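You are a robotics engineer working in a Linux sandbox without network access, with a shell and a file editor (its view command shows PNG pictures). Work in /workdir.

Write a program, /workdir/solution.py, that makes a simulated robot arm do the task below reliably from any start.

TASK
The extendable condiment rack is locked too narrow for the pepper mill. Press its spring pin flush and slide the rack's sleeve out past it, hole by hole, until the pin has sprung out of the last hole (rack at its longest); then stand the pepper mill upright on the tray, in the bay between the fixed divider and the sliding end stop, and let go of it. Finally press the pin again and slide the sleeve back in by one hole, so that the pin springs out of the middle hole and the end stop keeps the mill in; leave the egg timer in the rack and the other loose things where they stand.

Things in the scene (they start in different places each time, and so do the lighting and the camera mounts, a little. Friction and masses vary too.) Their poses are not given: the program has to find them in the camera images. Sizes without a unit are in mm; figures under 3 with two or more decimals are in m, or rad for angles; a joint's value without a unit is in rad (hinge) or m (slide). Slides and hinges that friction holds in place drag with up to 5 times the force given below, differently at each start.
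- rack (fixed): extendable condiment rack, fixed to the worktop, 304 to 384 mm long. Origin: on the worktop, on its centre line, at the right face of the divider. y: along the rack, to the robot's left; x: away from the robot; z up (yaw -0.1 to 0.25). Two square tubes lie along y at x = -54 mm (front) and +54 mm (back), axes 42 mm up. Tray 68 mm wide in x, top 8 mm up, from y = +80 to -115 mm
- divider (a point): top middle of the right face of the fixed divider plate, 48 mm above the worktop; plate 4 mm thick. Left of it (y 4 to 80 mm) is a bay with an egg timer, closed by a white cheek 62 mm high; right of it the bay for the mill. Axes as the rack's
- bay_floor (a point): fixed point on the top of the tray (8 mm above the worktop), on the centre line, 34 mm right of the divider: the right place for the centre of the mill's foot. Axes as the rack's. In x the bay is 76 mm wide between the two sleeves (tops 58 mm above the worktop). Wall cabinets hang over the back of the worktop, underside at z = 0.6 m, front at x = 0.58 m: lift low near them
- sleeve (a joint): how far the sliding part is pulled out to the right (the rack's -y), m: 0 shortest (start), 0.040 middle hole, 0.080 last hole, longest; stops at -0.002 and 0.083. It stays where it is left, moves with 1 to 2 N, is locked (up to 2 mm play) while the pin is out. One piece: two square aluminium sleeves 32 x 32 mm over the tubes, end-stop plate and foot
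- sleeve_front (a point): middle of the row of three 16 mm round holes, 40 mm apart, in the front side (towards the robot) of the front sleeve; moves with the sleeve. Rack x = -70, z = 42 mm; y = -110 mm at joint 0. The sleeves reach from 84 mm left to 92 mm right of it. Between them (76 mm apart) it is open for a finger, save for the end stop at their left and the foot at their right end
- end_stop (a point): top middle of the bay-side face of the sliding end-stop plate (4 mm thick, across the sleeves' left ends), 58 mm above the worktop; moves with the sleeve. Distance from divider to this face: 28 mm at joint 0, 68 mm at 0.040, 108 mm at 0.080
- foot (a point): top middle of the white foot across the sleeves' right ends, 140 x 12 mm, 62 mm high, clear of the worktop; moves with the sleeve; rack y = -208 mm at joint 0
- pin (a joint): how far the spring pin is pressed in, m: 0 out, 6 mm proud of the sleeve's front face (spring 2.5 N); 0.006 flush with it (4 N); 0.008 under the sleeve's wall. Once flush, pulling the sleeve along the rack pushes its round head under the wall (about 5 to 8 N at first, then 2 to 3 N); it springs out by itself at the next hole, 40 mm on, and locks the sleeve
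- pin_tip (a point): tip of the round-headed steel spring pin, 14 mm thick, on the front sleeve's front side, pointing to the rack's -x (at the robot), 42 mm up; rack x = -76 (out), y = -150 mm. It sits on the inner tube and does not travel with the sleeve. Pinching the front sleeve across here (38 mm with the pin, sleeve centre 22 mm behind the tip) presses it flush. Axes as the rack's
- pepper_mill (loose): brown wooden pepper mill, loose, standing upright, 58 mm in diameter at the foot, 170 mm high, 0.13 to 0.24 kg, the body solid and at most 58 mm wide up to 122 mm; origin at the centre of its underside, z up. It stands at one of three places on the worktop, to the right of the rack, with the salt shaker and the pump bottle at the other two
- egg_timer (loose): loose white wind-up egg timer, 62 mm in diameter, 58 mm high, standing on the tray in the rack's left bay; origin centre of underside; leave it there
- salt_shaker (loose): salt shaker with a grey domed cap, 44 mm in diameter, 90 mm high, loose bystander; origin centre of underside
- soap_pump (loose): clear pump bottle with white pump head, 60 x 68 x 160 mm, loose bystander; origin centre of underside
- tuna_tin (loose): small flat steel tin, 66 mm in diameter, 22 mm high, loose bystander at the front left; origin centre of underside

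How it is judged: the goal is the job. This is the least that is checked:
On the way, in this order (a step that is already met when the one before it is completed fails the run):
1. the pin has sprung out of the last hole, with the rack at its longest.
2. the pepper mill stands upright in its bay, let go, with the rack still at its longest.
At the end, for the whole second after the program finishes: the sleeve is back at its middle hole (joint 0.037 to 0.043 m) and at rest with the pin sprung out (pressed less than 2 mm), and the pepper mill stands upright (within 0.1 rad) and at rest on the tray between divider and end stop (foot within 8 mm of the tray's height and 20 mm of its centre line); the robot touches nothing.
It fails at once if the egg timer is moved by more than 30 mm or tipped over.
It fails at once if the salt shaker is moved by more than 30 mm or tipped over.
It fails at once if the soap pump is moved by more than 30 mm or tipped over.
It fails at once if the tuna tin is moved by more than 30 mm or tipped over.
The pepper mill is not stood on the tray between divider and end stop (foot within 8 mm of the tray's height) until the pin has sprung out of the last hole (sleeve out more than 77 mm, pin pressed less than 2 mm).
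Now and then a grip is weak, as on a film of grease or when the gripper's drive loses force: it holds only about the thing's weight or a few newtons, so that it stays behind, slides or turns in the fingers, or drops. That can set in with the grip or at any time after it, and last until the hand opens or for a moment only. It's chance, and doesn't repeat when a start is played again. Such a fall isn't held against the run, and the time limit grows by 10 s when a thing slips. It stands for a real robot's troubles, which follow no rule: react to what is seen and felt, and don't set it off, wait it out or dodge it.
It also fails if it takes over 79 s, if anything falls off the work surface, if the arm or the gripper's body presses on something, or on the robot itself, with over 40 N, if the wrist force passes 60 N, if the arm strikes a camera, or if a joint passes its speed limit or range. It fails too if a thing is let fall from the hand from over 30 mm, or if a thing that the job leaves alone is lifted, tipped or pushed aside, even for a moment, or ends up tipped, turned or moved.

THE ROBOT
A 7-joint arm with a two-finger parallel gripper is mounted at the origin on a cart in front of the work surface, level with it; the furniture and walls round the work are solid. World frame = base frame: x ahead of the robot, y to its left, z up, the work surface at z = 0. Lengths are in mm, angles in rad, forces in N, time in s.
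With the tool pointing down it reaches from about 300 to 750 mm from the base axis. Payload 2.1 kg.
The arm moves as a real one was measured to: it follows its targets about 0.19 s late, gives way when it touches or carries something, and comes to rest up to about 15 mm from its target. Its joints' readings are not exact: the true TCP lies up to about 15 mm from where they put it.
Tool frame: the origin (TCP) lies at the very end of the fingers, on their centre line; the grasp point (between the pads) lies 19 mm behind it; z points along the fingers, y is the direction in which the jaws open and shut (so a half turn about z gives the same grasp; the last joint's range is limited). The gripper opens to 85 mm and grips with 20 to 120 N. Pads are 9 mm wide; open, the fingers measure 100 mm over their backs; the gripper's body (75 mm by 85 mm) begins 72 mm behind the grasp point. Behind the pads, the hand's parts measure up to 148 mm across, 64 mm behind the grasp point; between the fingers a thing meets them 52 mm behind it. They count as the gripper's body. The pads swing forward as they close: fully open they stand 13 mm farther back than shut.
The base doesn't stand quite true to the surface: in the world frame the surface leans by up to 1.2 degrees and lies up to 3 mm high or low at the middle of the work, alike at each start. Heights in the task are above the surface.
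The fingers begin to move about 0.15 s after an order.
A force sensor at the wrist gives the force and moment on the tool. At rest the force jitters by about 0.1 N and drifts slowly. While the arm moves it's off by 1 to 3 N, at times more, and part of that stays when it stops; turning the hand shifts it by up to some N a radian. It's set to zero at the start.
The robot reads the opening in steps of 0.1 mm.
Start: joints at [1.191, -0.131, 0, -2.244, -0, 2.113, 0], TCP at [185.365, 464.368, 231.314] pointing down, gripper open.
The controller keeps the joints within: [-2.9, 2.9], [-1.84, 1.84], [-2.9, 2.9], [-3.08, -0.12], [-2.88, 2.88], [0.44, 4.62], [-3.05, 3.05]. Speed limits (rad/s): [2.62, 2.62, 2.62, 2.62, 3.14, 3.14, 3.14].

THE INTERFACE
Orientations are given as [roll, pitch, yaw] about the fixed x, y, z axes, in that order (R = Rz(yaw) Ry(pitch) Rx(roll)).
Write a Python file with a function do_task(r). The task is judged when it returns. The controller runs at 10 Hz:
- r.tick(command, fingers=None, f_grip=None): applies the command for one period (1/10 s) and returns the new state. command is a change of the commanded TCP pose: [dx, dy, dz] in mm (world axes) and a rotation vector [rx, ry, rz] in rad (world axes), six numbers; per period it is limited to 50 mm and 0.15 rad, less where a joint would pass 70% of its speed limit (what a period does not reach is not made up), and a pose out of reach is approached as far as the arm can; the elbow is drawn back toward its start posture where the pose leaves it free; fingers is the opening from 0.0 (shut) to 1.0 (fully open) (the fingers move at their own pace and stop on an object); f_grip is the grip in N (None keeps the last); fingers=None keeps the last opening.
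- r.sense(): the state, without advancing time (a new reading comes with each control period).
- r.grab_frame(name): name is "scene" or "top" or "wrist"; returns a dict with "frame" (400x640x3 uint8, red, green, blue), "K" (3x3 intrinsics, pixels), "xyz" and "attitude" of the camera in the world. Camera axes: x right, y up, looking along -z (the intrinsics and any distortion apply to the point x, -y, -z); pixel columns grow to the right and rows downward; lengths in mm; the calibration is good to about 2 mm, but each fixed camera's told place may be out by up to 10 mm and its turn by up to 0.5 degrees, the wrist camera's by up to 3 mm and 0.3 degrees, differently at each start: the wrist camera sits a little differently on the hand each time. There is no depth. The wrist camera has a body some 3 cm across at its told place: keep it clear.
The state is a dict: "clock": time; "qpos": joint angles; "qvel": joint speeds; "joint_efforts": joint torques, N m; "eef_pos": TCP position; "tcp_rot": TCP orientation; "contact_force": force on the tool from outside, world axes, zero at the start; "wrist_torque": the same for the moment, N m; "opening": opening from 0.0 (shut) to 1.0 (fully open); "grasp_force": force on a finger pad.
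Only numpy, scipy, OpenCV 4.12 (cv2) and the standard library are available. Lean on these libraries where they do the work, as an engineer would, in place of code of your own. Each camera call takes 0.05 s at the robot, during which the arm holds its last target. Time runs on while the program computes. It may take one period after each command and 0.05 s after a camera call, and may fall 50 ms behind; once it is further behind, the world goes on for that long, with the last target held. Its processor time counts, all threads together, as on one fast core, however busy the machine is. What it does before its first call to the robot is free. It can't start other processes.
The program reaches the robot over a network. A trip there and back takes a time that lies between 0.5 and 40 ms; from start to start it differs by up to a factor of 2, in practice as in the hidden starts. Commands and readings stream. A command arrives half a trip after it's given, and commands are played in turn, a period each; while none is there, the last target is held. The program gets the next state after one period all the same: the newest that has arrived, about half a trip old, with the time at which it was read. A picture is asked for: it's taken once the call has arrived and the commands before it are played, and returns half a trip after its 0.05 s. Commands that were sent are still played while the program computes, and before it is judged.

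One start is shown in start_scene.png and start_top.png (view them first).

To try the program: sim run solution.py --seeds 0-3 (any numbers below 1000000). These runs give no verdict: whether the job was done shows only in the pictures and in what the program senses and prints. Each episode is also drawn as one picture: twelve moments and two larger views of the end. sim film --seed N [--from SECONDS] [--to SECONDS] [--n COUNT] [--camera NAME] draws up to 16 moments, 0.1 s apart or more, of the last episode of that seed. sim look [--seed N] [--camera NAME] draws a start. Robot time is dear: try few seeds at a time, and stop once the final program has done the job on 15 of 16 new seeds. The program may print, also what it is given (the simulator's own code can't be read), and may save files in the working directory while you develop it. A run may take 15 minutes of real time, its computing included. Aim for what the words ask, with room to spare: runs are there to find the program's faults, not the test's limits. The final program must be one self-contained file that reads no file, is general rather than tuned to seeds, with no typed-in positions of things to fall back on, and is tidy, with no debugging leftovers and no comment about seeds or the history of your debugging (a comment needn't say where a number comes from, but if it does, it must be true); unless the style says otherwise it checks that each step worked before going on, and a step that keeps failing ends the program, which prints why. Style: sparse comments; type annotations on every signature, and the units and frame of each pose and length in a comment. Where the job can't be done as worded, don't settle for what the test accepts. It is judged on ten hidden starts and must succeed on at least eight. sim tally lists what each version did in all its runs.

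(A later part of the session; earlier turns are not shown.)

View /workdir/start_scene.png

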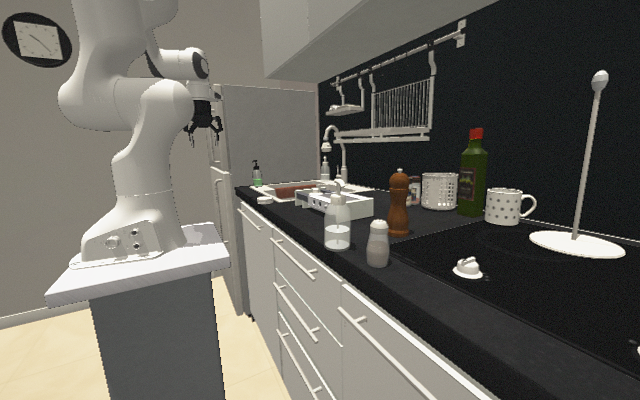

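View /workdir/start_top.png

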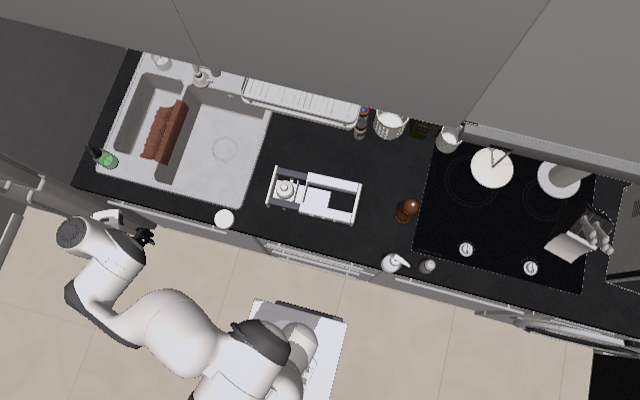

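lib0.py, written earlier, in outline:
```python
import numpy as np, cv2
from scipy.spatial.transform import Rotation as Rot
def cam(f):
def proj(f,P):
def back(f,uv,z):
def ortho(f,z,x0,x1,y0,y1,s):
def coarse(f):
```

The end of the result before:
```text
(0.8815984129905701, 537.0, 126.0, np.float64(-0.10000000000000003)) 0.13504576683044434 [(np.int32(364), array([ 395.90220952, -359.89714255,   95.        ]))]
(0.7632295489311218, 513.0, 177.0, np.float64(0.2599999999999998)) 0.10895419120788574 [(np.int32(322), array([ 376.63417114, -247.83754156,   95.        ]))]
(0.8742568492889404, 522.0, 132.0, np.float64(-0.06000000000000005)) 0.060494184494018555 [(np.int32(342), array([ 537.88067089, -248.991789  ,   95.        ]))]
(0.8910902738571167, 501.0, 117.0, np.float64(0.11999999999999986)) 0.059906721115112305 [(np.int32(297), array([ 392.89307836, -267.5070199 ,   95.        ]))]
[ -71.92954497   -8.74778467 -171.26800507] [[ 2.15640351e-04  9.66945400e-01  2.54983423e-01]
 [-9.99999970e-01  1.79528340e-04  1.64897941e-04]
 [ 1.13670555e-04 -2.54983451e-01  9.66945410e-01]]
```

```bash
cd /workdir; cat > probe1.py <<'E'
import pickle,time,os
exec(open('lib0.py').read())
def do_task(r):
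    s=r.sense(); log=[]; fr={}
    st={'p':s['eef_pos'].copy(),'R':Rot.from_euler('xyz',s['tcp_rot']),'s':s}
    def tick(d,w,f=None):
        st['p']=st['p']+d; st['R']=Rot.from_rotvec(w)*st['R']
        s=r.tick(list(d)+list(w),f); st['s']=s; log.append((st['p'].copy(),st['R'].as_rotvec(),s))
    def go(p,yaw,T,hold=10,f=None):
        p0=st['p'].copy(); w=(Rot.from_euler('xyz',[np.pi,0,yaw])*st['R'].inv()).as_rotvec(); n=int(T*10);u0=0
        for i in range(1,n+1):
            u=i/n;u=u**3*(10-15*u+6*u*u); tick((p-p0)*(u-u0),w*(u-u0),f);u0=u
        for i in range(hold): tick(np.zeros(3),np.zeros(3),f)
        print(st['s']['clock'],np.round(st['s']['eef_pos']-p,2),np.round((Rot.from_euler('xyz',st['s']['tcp_rot'])*st['R'].inv()).as_rotvec(),4),np.round(st['s']['contact_force'],1),st['s']['opening'])
    def snap(n,c='wrist'): fr[n]=(r.grab_frame(c),r.sense())
    snap('top','top');snap('scene','scene');snap('w0')
    _,x,y,a=coarse(fr['top'][0]); m=mill(fr['top'][0])[0][1]; print(x,y,a,m)
    Rr=Rot.from_euler('z',a); P=lambda *v:Rr.apply(v)+[x,y,0]
    go(P(-20,-40,220),np.pi/2+a,3);snap('a')
    go(P(-54,-100,150),np.pi/2+a,1.2);snap('b')
    go(P(-54,-150,100),np.pi/2+a,1.2);snap('c');snap('c_s','scene');snap('c_t','top')
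    go(P(-54,-150,100),np.pi/2+a,.1,f=.5);snap('d')
    go(P(-54,-150,100),np.pi/2+a,.1,f=.0);snap('e')
    go(P(-54,-148,100),np.pi/2+a,.1,f=1.);
    go(P(-54,-143,100),np.pi/2+a,.1);
    go(P(-54,-150,100),np.pi/2+a,.1);
    go(P(-54,-150,240),np.pi/2+a,1.2,hold=0)
    go(np.array([m[0],m[1],240]),np.pi/2,2);snap('m')
    go(np.array([m[0],m[1],195]),np.pi/2,1);snap('m2');snap('m_s','scene')
    pickle.dump((fr,log,(x,y,a)),open(f'd/p1_{int(x)}_{int(y)}.pkl','wb'))
E
time sim run probe1.py --seeds 0-1; ls d pics
```

```text
seed 0: ran (22.06 s)
  peaks (forces smoothed over 0.04 s; joint_speed as a share of its limit): {'wrist_N': 1.01, 'joint_speed': 0.25}
  printed:
    537.0 126.0 -0.10000000000000003 [ 395.61218471 -359.49217501   95.        ]
    4.15 [-5.02 -3.05 -1.93] [-0.0117  0.0017 -0.0115] [-1.3  0.3  0. ] 1.0000819672131147
    6.4 [ 2.13 -2.52 -3.67] [-0.0163  0.0188 -0.0112] [-0.9  0.1 -0.1] 1.0000819672131147
    8.6583 [-1.76 -1.91  0.33] [-0.0115  0.015  -0.0095] [-0.9  0.1 -0. ] 1.0000819672131147
    9.9083 [-1.71 -1.87  0.37] [-0.0113  0.0148 -0.0096] [-1.   0.   0.2] 0.49918032786885247
    11.0583 [-1.7  -1.88  0.38] [-0.0112  0.0148 -0.0096] [-0.7 -0.1  0.2] 0.0
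    12.2083 [-1.8  -1.93  0.4 ] [-0.0106  0.0147 -0.0066] [-1.   0.1  0.2] 1.0000819672131147
    13.3083 [-2.13 -2.19  0.38] [-0.0092  0.0145  0.001 ] [-0.8  0.1  0. ] 1.0000819672131147
    14.4083 [-1.64 -1.53  0.38] [-0.0091  0.0146 -0.0099] [-0.9  0.2  0.1] 1.0000819672131147
    15.6083 [ 3.81 -1.56 -8.65] [-0.008  -0.0104 -0.0118] [-0.3 -0.2  1. ] 1.0000819672131147
    18.6083 [-2.17 -0.03 -3.35] [-0.015   0.0018 -0.0116] [-1.3 -0.1  0.2] 1.0000819672131147
    20.6583 [-2.74 -0.01 -0.66] [ 0.001   0.0235 -0.0111] [-1.2  0.1  0.1] 1.0000819672131147
seed 1: ran (22.07 s)
  peaks (forces smoothed over 0.04 s; joint_speed as a share of its limit): {'wrist_N': 0.99, 'joint_speed': 0.31}
  printed:
    513.0 177.0 0.2599999999999998 [ 376.79961803 -247.19239837   95.        ]
    4.1583 [-4.94 -3.6  -1.92] [-0.0119  0.002  -0.0117] [ 0.8  1.3 -0.1] 1.0000819672131147
    6.4083 [-1.12 -2.65  0.36] [-0.0155  0.0133 -0.0107] [0.7 1.1 0. ] 1.0000819672131147
    8.6583 [-3.52 -1.91 -0.58] [-0.0109  0.0148 -0.0093] [0.8 1.1 0.1] 1.0000819672131147
    9.9083 [-3.51 -1.46 -0.66] [-0.0086  0.0149 -0.0094] [0.9 1.1 0.1] 0.49918032786885247
    11.0667 [-3.54 -1.16 -0.73] [-0.007   0.015  -0.0096] [0.9 1.1 0.2] 0.0
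    12.2167 [-3.09 -1.18 -0.74] [-0.0059  0.015  -0.0063] [1.1 1.  0. ] 1.0000819672131147
    13.3167 [-1.99 -1.54 -0.75] [-0.0051  0.015   0.0024] [0.8 1.3 0.2] 1.0000819672131147
    14.4167 [-3.53 -0.75 -0.75] [-0.0049  0.015  -0.0098] [ 0.8  1.3 -0.3] 1.0000819672131147
    15.6167 [ 3.68  0.27 -8.47] [ 0.0007 -0.0102 -0.0101] [0.4 1.  0.8] 1.0000819672131147
    18.6167 [ 3.15 -2.2  -1.83] [-0.0046  0.0018 -0.0135] [ 0.9  0.9 -0.1] 1.0000819672131147
    20.6667 [-2.6  -0.26  0.13] [-0.0004  0.0211 -0.0107] [ 0.7  0.5 -0.3] 1.0000819672131147
seed 0 drawn, picture: /workdir/pics/film_6_0.png
seed 1 drawn, picture: /workdir/pics/film_6_1.png
2 run
d:
p0_882_1799216958308.pkl
p0_883_1799216958110.pkl
p0_886_1799216960547.pkl
p0_887_1799216957330.pkl
p1_513_177.pkl
p1_537_126.pkl

pics:
film_6_0.png
film_6_1.png

real	1m11.162s
user	0m0.045s
sys	0m0.016s
```

```bash
cd /workdir; python3 -c "
from lib0 import *
import pickle
fr,log,_=pickle.load(open('d/p1_537_126.pkl','rb'))
g=lambda k:fr[k][0]['frame']
cv2.imwrite('a.png',np.vstack([np.hstack([g('a'),g('b')]),np.hstack([g('c'),g('d')]),np.hstack([g('e'),g('m')]),np.hstack([g('m2'),g('m_s')])])[...,::-1])
cv2.imwrite('b.png',cv2.resize(g('b'),None,fx=2.5,fy=2.5,interpolation=cv2.INTER_CUBIC)[...,::-1])
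for p,w,s in log[35:90]: print(s['clock'],p.round(1),(s['eef_pos']-p).round(1),s['opening'])
for p,w,s in log[84:122]: print(s['clock'],round(s['opening']*85,1),s['grasp_force'])
"
```

View /workdir/a.png

View /workdir/b.png

```text
3.75 [513.1  88.2 220. ] [-5.  -2.9 -1.9] 1.0000819672131147
3.85 [513.1  88.2 220. ] [-5.  -3.  -1.9] 1.0000819672131147
3.95 [513.1  88.2 220. ] [-5.  -3.1 -1.9] 1.0000819672131147
4.05 [513.1  88.2 220. ] [-5.  -3.1 -1.9] 1.0000819672131147
4.15 [513.1  88.2 220. ] [-5.  -3.  -1.9] 1.0000819672131147
4.3 [512.9  87.9 219.6] [-4.8 -2.8 -1.6] 1.0000819672131147
4.4 [511.7  86.2 217.5] [-3.6 -1.2  0.5] 1.0000819672131147
4.5 [509.   82.4 212.8] [-0.9  2.   4.9] 1.0000819672131147
4.6 [504.7  76.4 205.3] [ 3.3  6.1 11.2] 1.0000819672131147
4.7 [499.3  68.7 195.7] [ 7.6 10.  17.2] 1.0000819672131147
4.8 [493.2  60.  185. ] [11.1 12.6 20.6] 1.0000819672131147
4.9 [487.1  51.4 174.3] [13.  13.4 20.8] 1.0000819672131147
5.0 [481.6  43.7 164.7] [13.2 12.2 18.4] 1.0000819672131147
5.1 [477.4  37.7 157.2] [11.7  9.5 14. ] 1.0000819672131147
5.2 [474.7  33.9 152.5] [9.  5.7 8.5] 1.0000819672131147
5.3 [473.5  32.2 150.4] [5.8 1.8 2.8] 1.0000819672131147
5.4 [473.3  31.9 150. ] [ 3.2 -1.3 -1.8] 1.0000819672131147
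5.5 [473.3  31.9 150. ] [ 1.8 -2.6 -4.1] 1.0000819672131147
5.6 [473.3  31.9 150. ] [ 1.6 -2.6 -4.6] 1.0000819672131147
5.7 [473.3  31.9 150. ] [ 1.8 -2.1 -4.4] 1.0000819672131147
5.8 [473.3  31.9 150. ] [ 1.9 -1.8 -4.1] 1.0000819672131147
5.9 [473.3  31.9 150. ] [ 2.  -1.8 -3.9] 1.0000819672131147
6.0 [473.3  31.9 150. ] [ 2.  -2.  -3.8] 1.0000819672131147
6.1 [473.3  31.9 150. ] [ 2.1 -2.2 -3.8] 1.0000819672131147
6.2 [473.3  31.9 150. ] [ 2.1 -2.3 -3.7] 1.0000819672131147
6.3 [473.3  31.9 150. ] [ 2.1 -2.4 -3.7] 1.0000819672131147
6.4 [473.3  31.9 150. ] [ 2.1 -2.5 -3.7] 1.0000819672131147
6.5583 [473.3  31.6 149.7] [ 2.2 -2.4 -3.4] 1.0000819672131147
6.6583 [473.1  30.1 148.2] [ 2.3 -1.  -1.9] 1.0000819672131147
6.7583 [472.8  26.7 144.8] [2.5 1.9 1.2] 1.0000819672131147
6.8583 [472.2  21.4 139.5] [2.7 5.5 5.3] 1.0000819672131147
6.9583 [471.6  14.6 132.7] [2.4 8.9 9.8] 1.0000819672131147
7.0583 [470.8   7.  125. ] [ 1.7 11.1 13.8] 1.0000819672131147
7.1583 [470.   -0.6 117.3] [ 0.8 12.2 16.1] 1.0000819672131147
7.2583 [469.3  -7.4 110.5] [ 0.  11.7 16. ] 1.0000819672131147
7.3583 [468.8 -12.7 105.2] [-0.8  9.9 13.7] 1.0000819672131147
7.4583 [468.5 -16.1 101.8] [-1.4  6.9 10. ] 1.0000819672131147
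7.5583 [468.3 -17.6 100.3] [-1.9  3.3  5.9] 1.0000819672131147
7.6583 [468.3 -17.9 100. ] [-2.2  0.1  2.4] 1.0000819672131147
7.7583 [468.3 -17.9 100. ] [-2.1 -1.7  0.6] 1.0000819672131147
7.8583 [468.3 -17.9 100. ] [-2.  -2.4  0.3] 1.0000819672131147
7.9583 [468.3 -17.9 100. ] [-1.8 -2.4  0.3] 1.0000819672131147
8.0583 [468.3 -17.9 100. ] [-1.8 -2.1  0.3] 1.0000819672131147
8.1583 [468.3 -17.9 100. ] [-1.7 -1.9  0.3] 1.0000819672131147
8.2583 [468.3 -17.9 100. ] [-1.7 -1.9  0.3] 1.0000819672131147
8.3583 [468.3 -17.9 100. ] [-1.7 -1.9  0.4] 1.0000819672131147
8.4583 [468.3 -17.9 100. ] [-1.7 -1.9  0.4] 1.0000819672131147
8.5583 [468.3 -17.9 100. ] [-1.7 -1.9  0.3] 1.0000819672131147
8.6583 [468.3 -17.9 100. ] [-1.8 -1.9  0.3] 1.0000819672131147
8.9083 [468.3 -17.9 100. ] [-1.7 -1.9  0.4] 1.0000819672131147
9.0083 [468.3 -17.9 100. ] [-1.7 -1.9  0.3] 0.9312295081967212
9.1083 [468.3 -17.9 100. ] [-1.7 -1.9  0.4] 0.7556557377049179
9.2083 [468.3 -17.9 100. ] [-1.7 -1.9  0.4] 0.5800819672131148
9.3083 [468.3 -17.9 100. ] [-1.7 -1.9  0.4] 0.5009016393442622
9.4083 [468.3 -17.9 100. ] [-1.7 -1.9  0.4] 0.49918032786885247
8.9083 85.0 0.0
9.0083 79.2 0.0
9.1083 64.2 0.0
9.2083 49.3 0.0
9.3083 42.6 0.0
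9.4083 42.4 0.0
9.5083 42.4 0.0
9.6083 42.4 0.0
9.7083 42.4 0.0
9.8083 42.4 0.0
9.9083 42.4 0.0
10.0583 42.4 0.0
10.1583 36.6 0.0
10.2583 21.7 0.0
10.3583 6.7 0.0
10.4583 0.0 0.0
10.5583 0.0 0.0
10.6583 0.0 0.0
10.7583 0.0 0.0
10.8583 0.0 0.0
10.9583 0.0 0.0
11.0583 0.0 0.0
11.2083 0.0 0.0
11.3083 6.0 0.0
11.4083 20.8 0.0
11.5083 35.7 0.0
11.6083 50.6 0.0
11.7083 65.5 0.0
11.8083 80.6 0.0
11.9083 85.0 0.0
12.0083 85.0 0.0
12.1083 85.0 0.0
12.2083 85.0 0.0
12.3083 85.0 0.0
12.4083 85.0 0.0
12.5083 85.0 0.0
12.6083 85.0 0.0
12.7083 85.0 0.0
```

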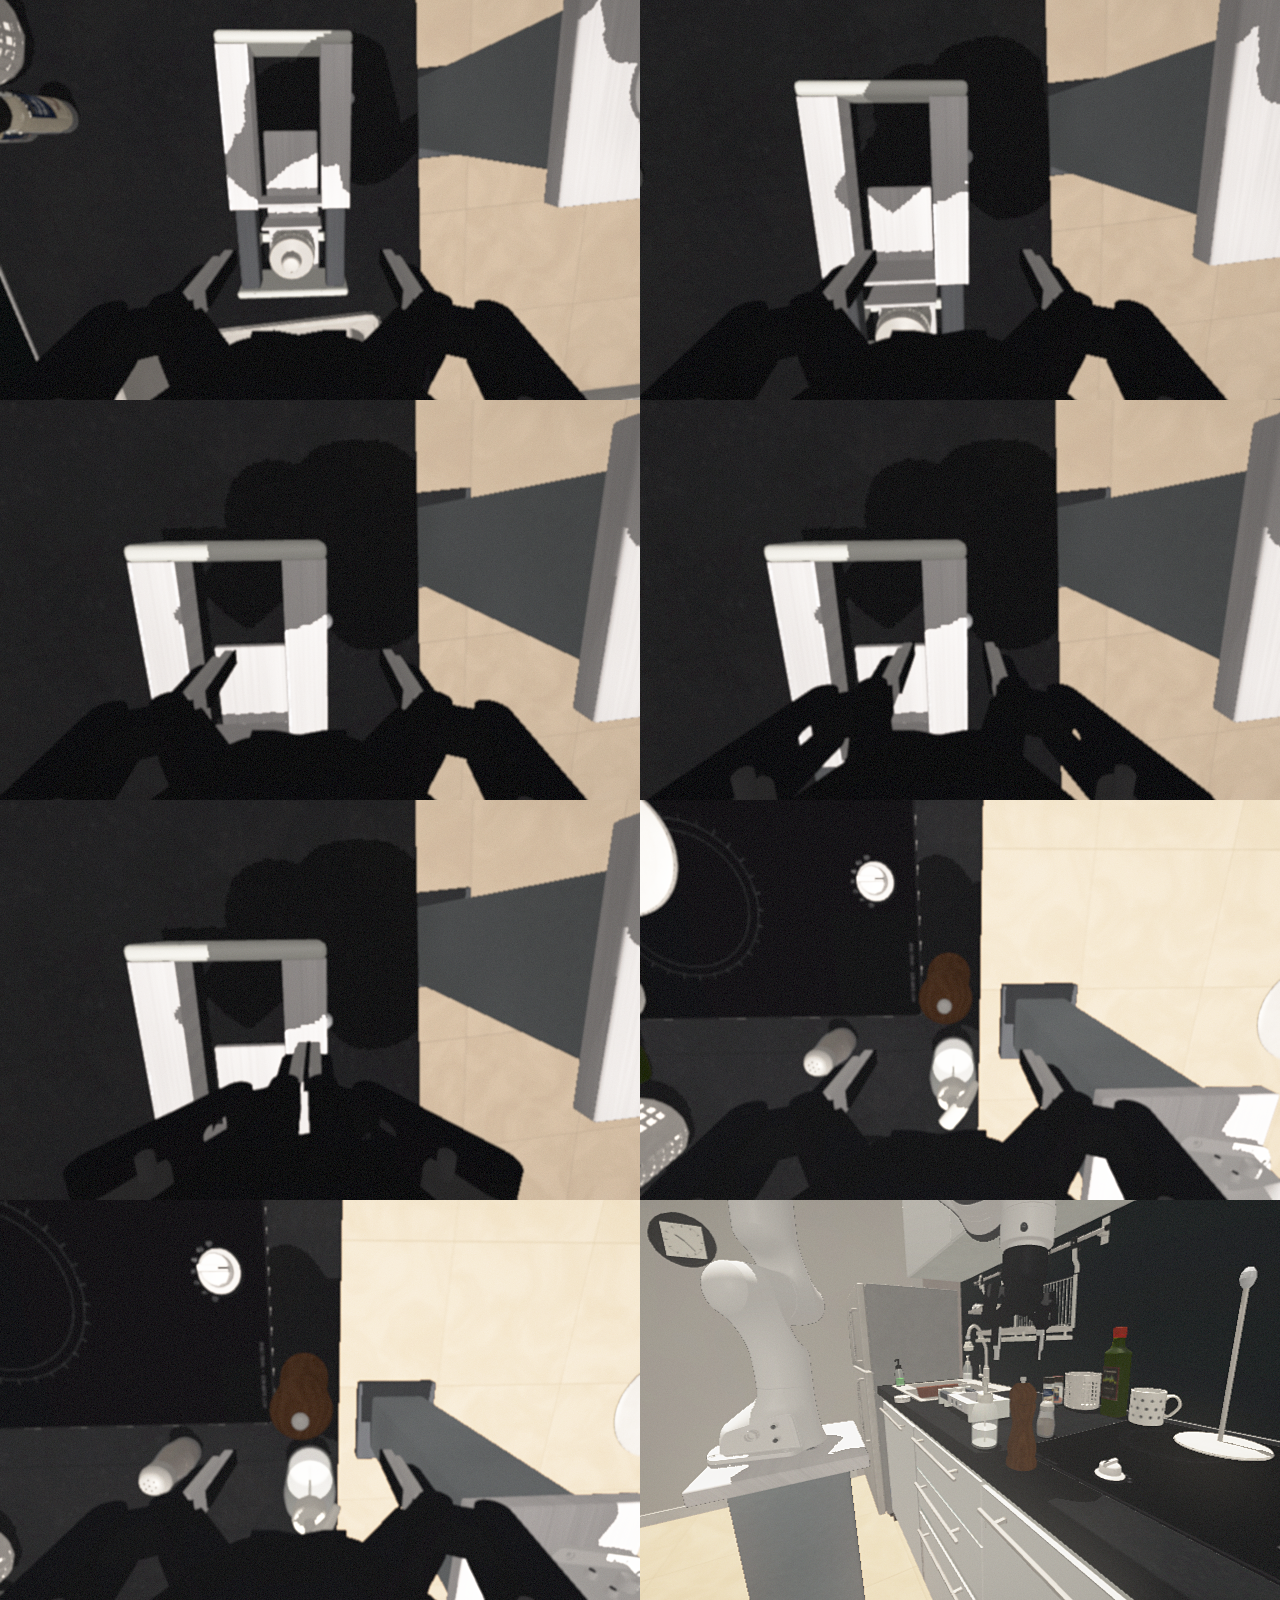

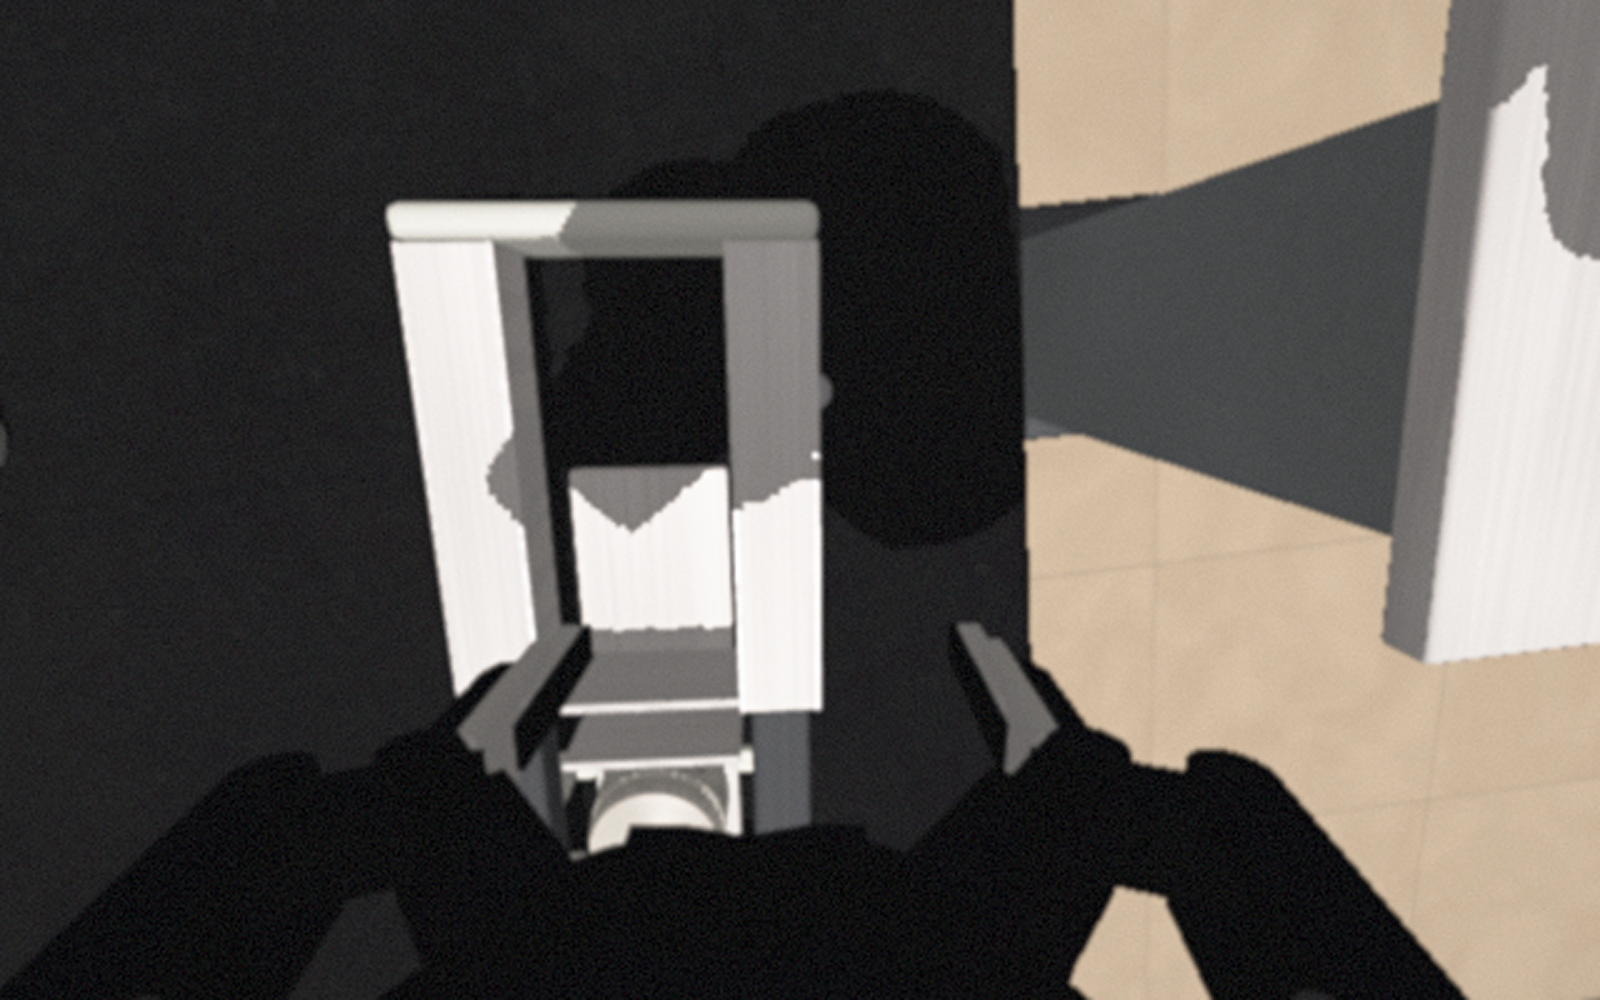

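```bash
cd /workdir; python3 -c "
from lib0 import *
import pickle,glob
D=[pickle.load(open(f,'rb')) for f in sorted(glob.glob('d/p0_*'))]
def z(f,s):
    im=cv2.resize(f['frame'][230:320,170:440],None,fx=6,fy=6,interpolation=cv2.INTER_CUBIC)
    im=(255*(im/255.)**.6).astype(np.uint8)
    R=Rot.from_euler('xyz',s['tcp_rot']);h=s['opening']*42.5; zz=-13 if h>40 else 0
    for sy in (-1,1):
      for p in [(-4.5,sy*h,zz),(4.5,sy*h,zz),(-4.5,sy*h,zz-37),(4.5,sy*h,zz-37),(-4.5,sy*50,zz)]:
        u=(proj(f,R.apply(p)+s['eef_pos'])-[170,230]+.5)*6
        cv2.circle(im,tuple(u.astype(int)),3,(255,0,0),-1)
    return im
cv2.imwrite('a.png',np.vstack([z(d['wrist'],d['s']) for d in D[:3]])[...,::-1])
fr,log,_=pickle.load(open('d/p1_513_177.pkl','rb'))
cv2.imwrite('b.png',np.vstack([z(*fr[k]) for k in ['w0','c','e']])[...,::-1])
cv2.imwrite('c.png',cv2.resize(fr['a'][0]['frame'][10:330,180:420],None,fx=4.5,fy=4.5,interpolation=cv2.INTER_CUBIC)[...,::-1])
"
```

View /workdir/a.png

View /workdir/b.png

View /workdir/c.png

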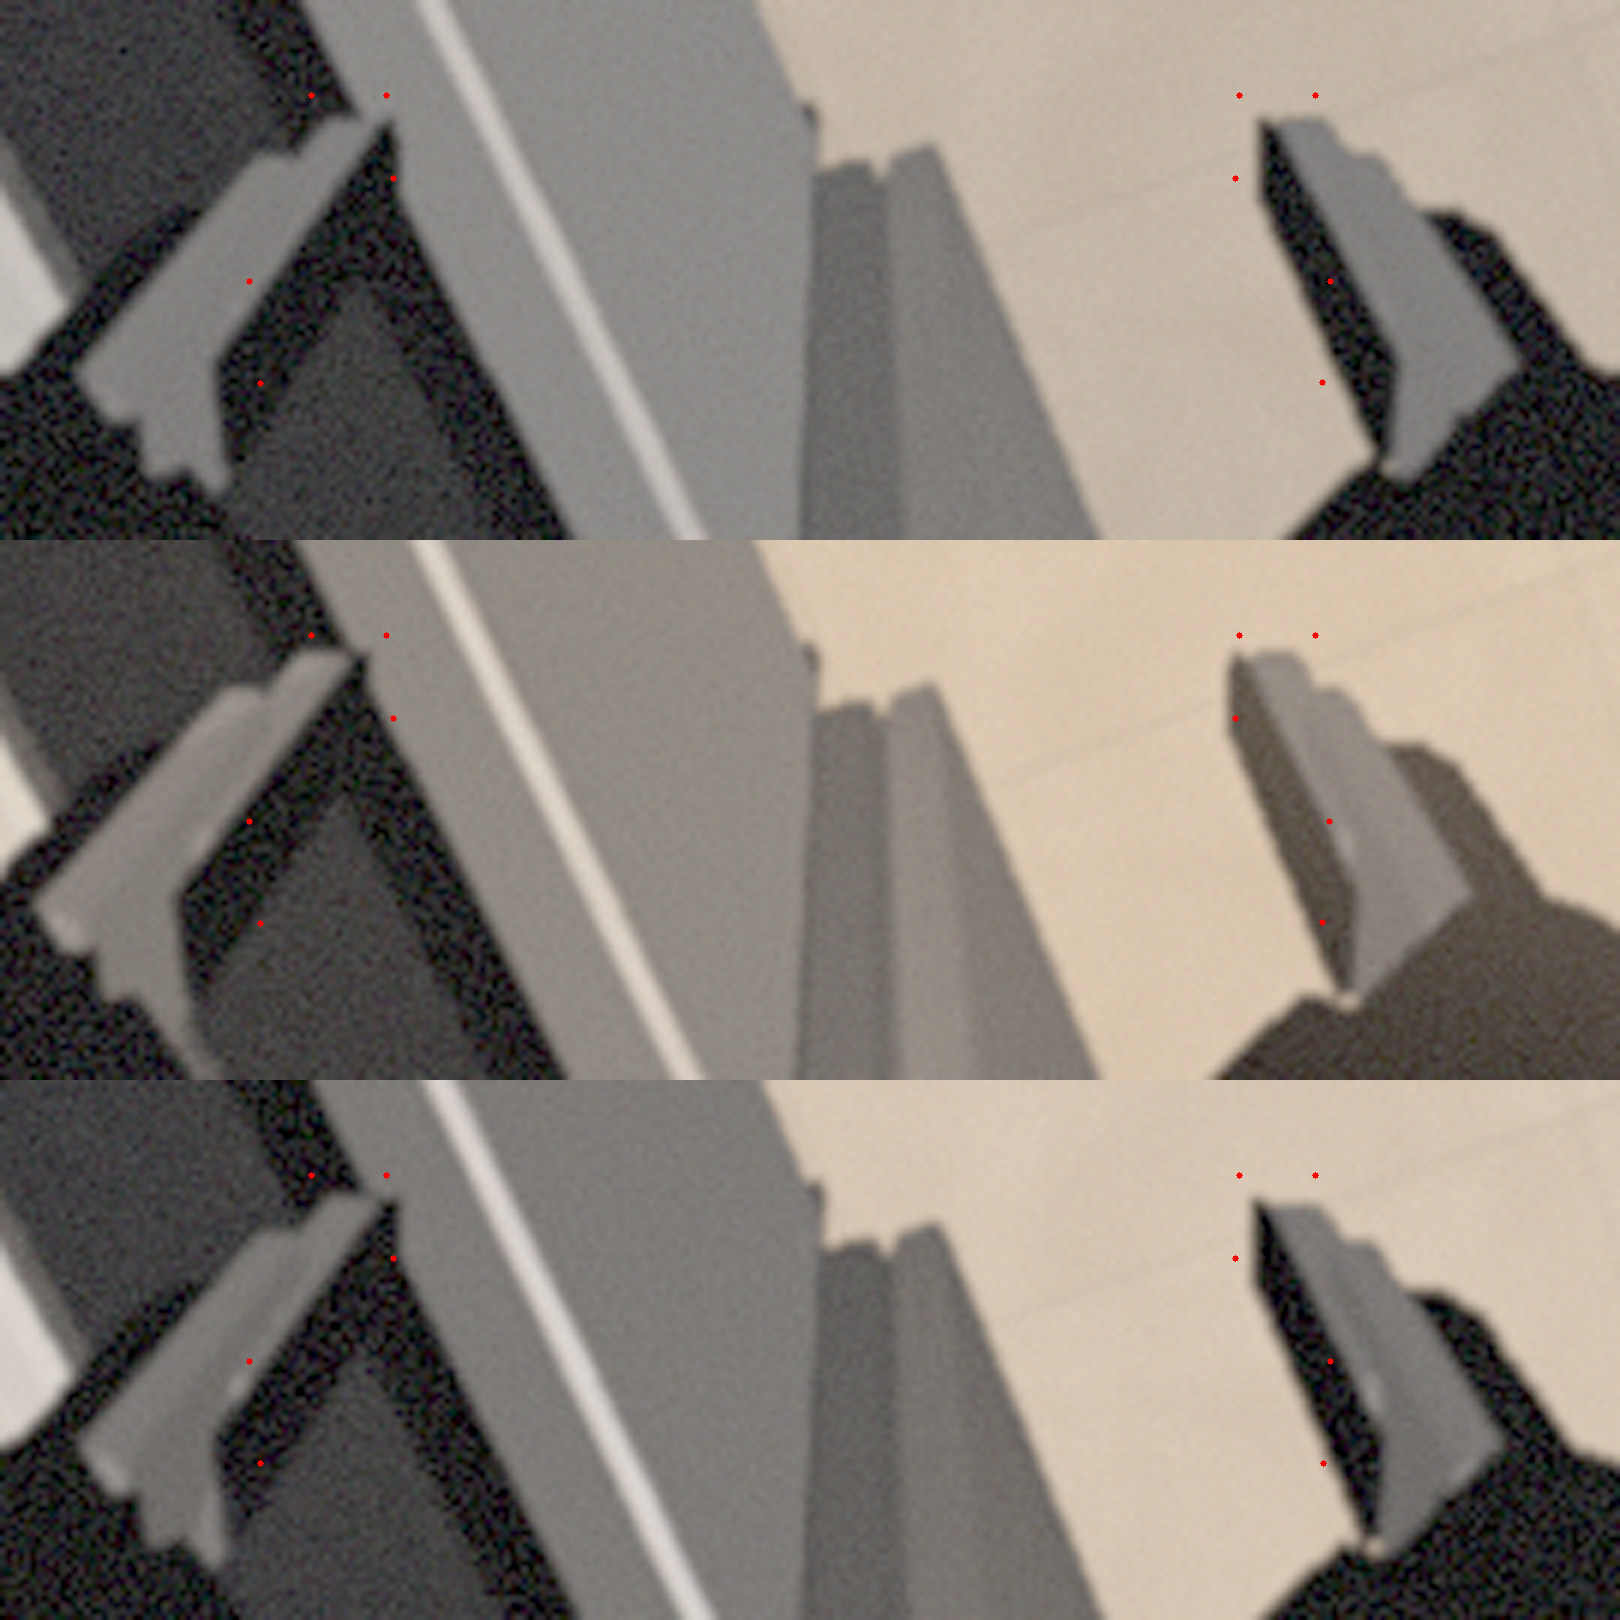

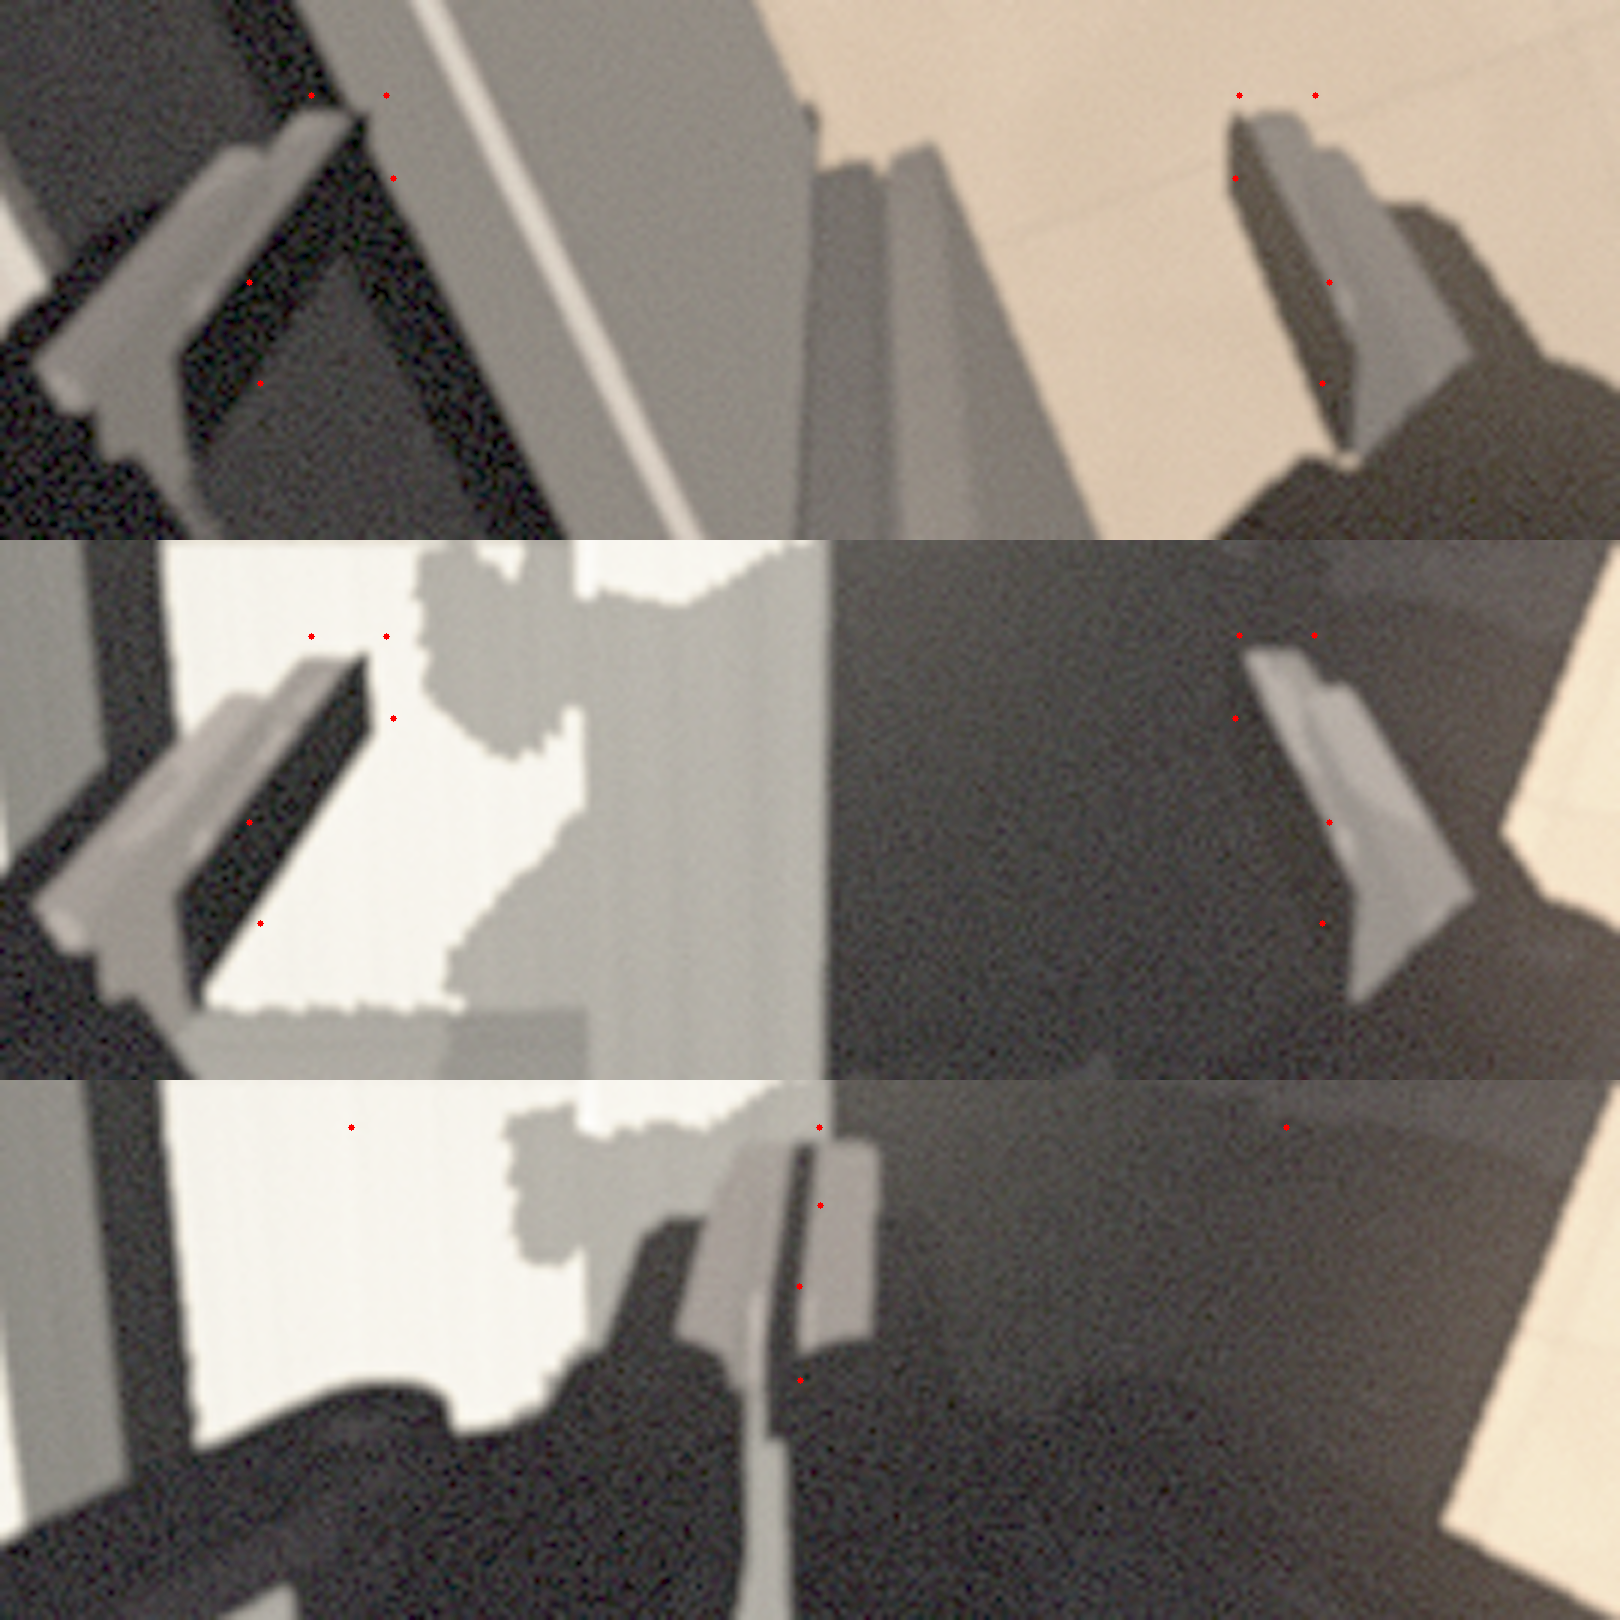

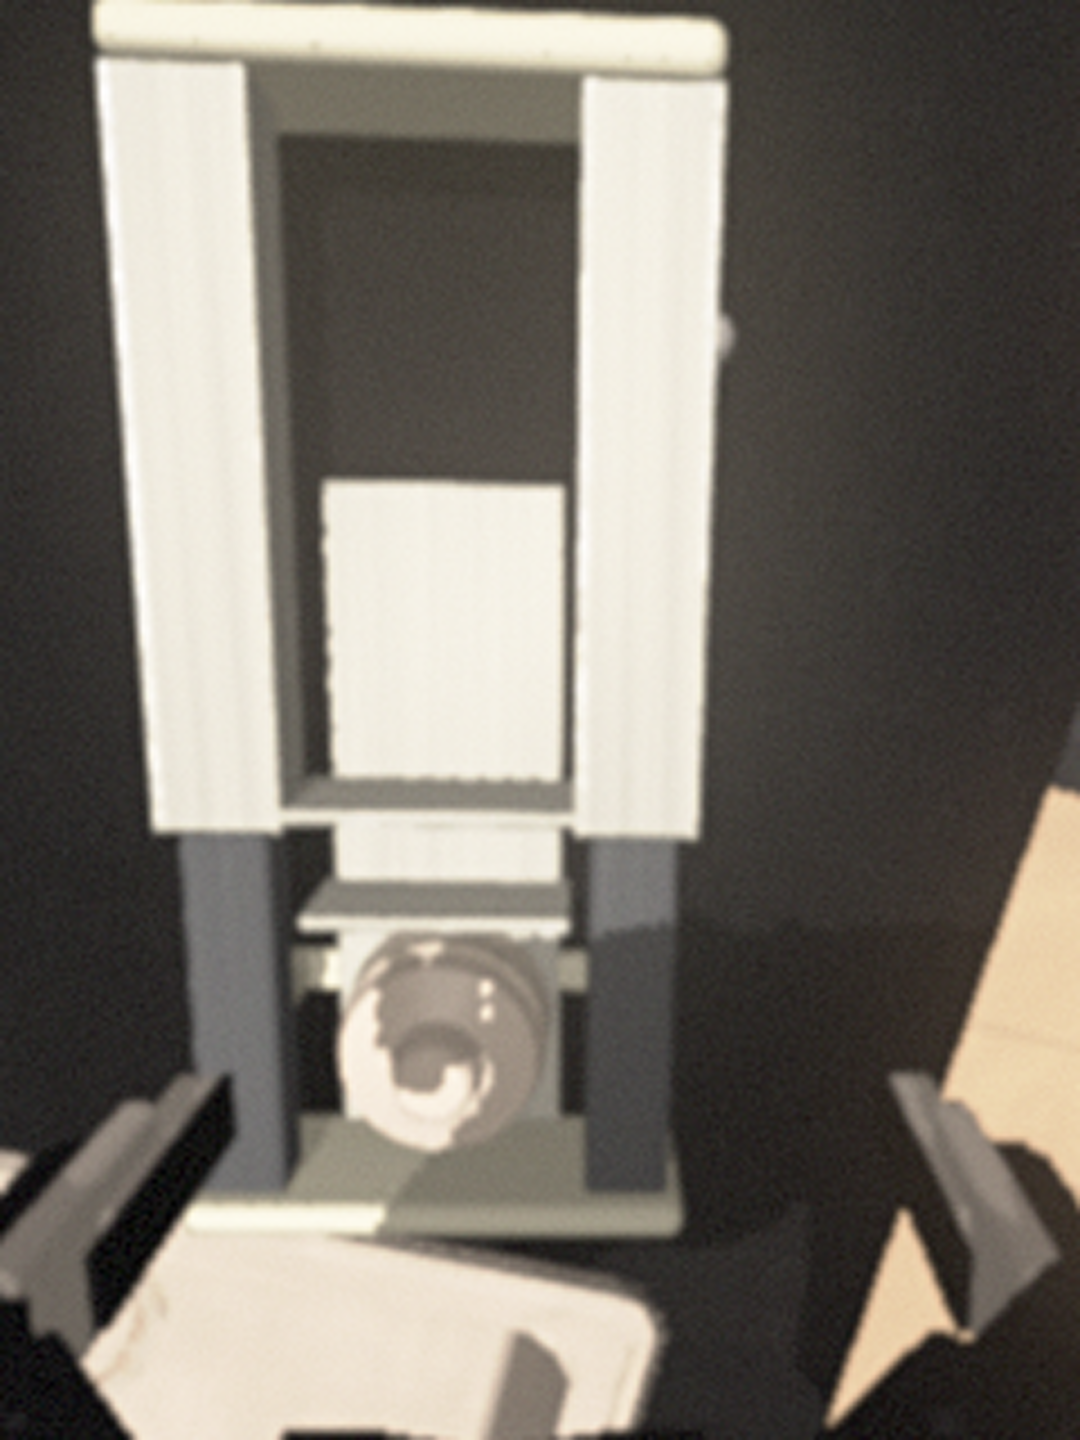

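```bash
cd /workdir; cat > t1.py <<'E'
from lib0 import *
import pickle,glob
D=[pickle.load(open(f,'rb')) for f in sorted(glob.glob('d/p0_*'))]
def fk(q):
    a=[0,0,0,82.5,-82.5,0,88];d=[333,0,316,0,384,0,0];al=[0,-1,1,1,-1,1,1];T=np.eye(4)
    for i in range(7):
        c,s=np.cos(q[i]),np.sin(q[i]);ca,sa=np.cos(al[i]*np.pi/2),np.sin(al[i]*np.pi/2)
        T=T@np.array([[c,-s,0,a[i]],[s*ca,c*ca,-sa,-sa*d[i]],[s*sa,c*sa,ca,ca*d[i]],[0,0,0,1]])
    return T
T=fk(D[0]['s']['qpos']);print(T[:3,:3].T@(D[0]['s']['eef_pos']-T[:3,3]))
ims=[]
for d in D:
    m=mill(d['top'])[0][1]; f=d['scene']
    v=m[:2]-f['xyz'][:2];v/=np.linalg.norm(v);n=np.array([v[1],-v[0],0])
    Z,U=np.meshgrid(np.arange(200,-40,-.25),np.arange(-50,50,.25),indexing='ij')
    P=np.array([m[0],m[1],0])+U[...,None]*n+Z[...,None]*[0,0,1]
    uv=proj(f,P).astype(np.float32);im=cv2.remap(f['frame'],uv[...,0],uv[...,1],cv2.INTER_CUBIC)
    c=im[...,0].astype(float)-im[...,2]
    c=cv2.GaussianBlur(c,(0,0),2)
    w=[]
    for i in range(80,900,20):
        row=c[i]; w.append((200-i/4,(row>max(15,.45*np.percentile(row,85))).sum()/4))
    print([f'{a:.0f}:{b:.0f}' for a,b in w])
    ims.append((255*(im/255.)**.6).astype(np.uint8))
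cv2.imwrite('a.png',np.hstack(ims)[...,::-1])
E
python3 t1.py
```

View /workdir/a.png

```text
[-8.98487918e-14 -6.64885702e-13  2.98426000e+02]
['180:0', '175:9', '170:0', '165:30', '160:39', '155:44', '150:52', '145:51', '140:56', '135:55', '130:56', '125:56', '120:48', '115:47', '110:44', '105:41', '100:42', '95:43', '90:44', '85:42', '80:42', '75:43', '70:45', '65:47', '60:49', '55:52', '50:54', '45:55', '40:56', '35:55', '30:53', '25:52', '20:58', '15:60', '10:60', '5:58', '0:52', '-5:34', '-10:0', '-15:0', '-20:0']
['180:55', '175:57', '170:62', '165:56', '160:70', '155:29', '150:50', '145:72', '140:58', '135:49', '130:49', '125:54', '120:60', '115:50', '110:50', '105:50', '100:54', '95:50', '90:46', '85:44', '80:37', '75:39', '70:40', '65:41', '60:44', '55:46', '50:49', '45:50', '40:51', '35:52', '30:52', '25:52', '20:50', '15:50', '10:53', '5:53', '0:53', '-5:52', '-10:47', '-15:23', '-20:0']
['180:0', '175:0', '170:10', '165:6', '160:26', '155:36', '150:44', '145:48', '140:50', '135:49', '130:46', '125:57', '120:59', '115:50', '110:50', '105:69', '100:64', '95:73', '90:58', '85:36', '80:38', '75:39', '70:41', '65:44', '60:46', '55:48', '50:50', '45:53', '40:54', '35:54', '30:48', '25:44', '20:42', '15:46', '10:45', '5:46', '0:46', '-5:40', '-10:13', '-15:6', '-20:11']
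['180:7', '175:14', '170:6', '165:11', '160:5', '155:29', '150:38', '145:44', '140:48', '135:48', '130:46', '125:43', '120:46', '115:48', '110:45', '105:43', '100:42', '95:38', '90:38', '85:38', '80:38', '75:38', '70:39', '65:42', '60:44', '55:47', '50:50', '45:51', '40:52', '35:53', '30:52', '25:51', '20:51', '15:57', '10:57', '5:55', '0:54', '-5:45', '-10:24', '-15:4', '-20:7']
```

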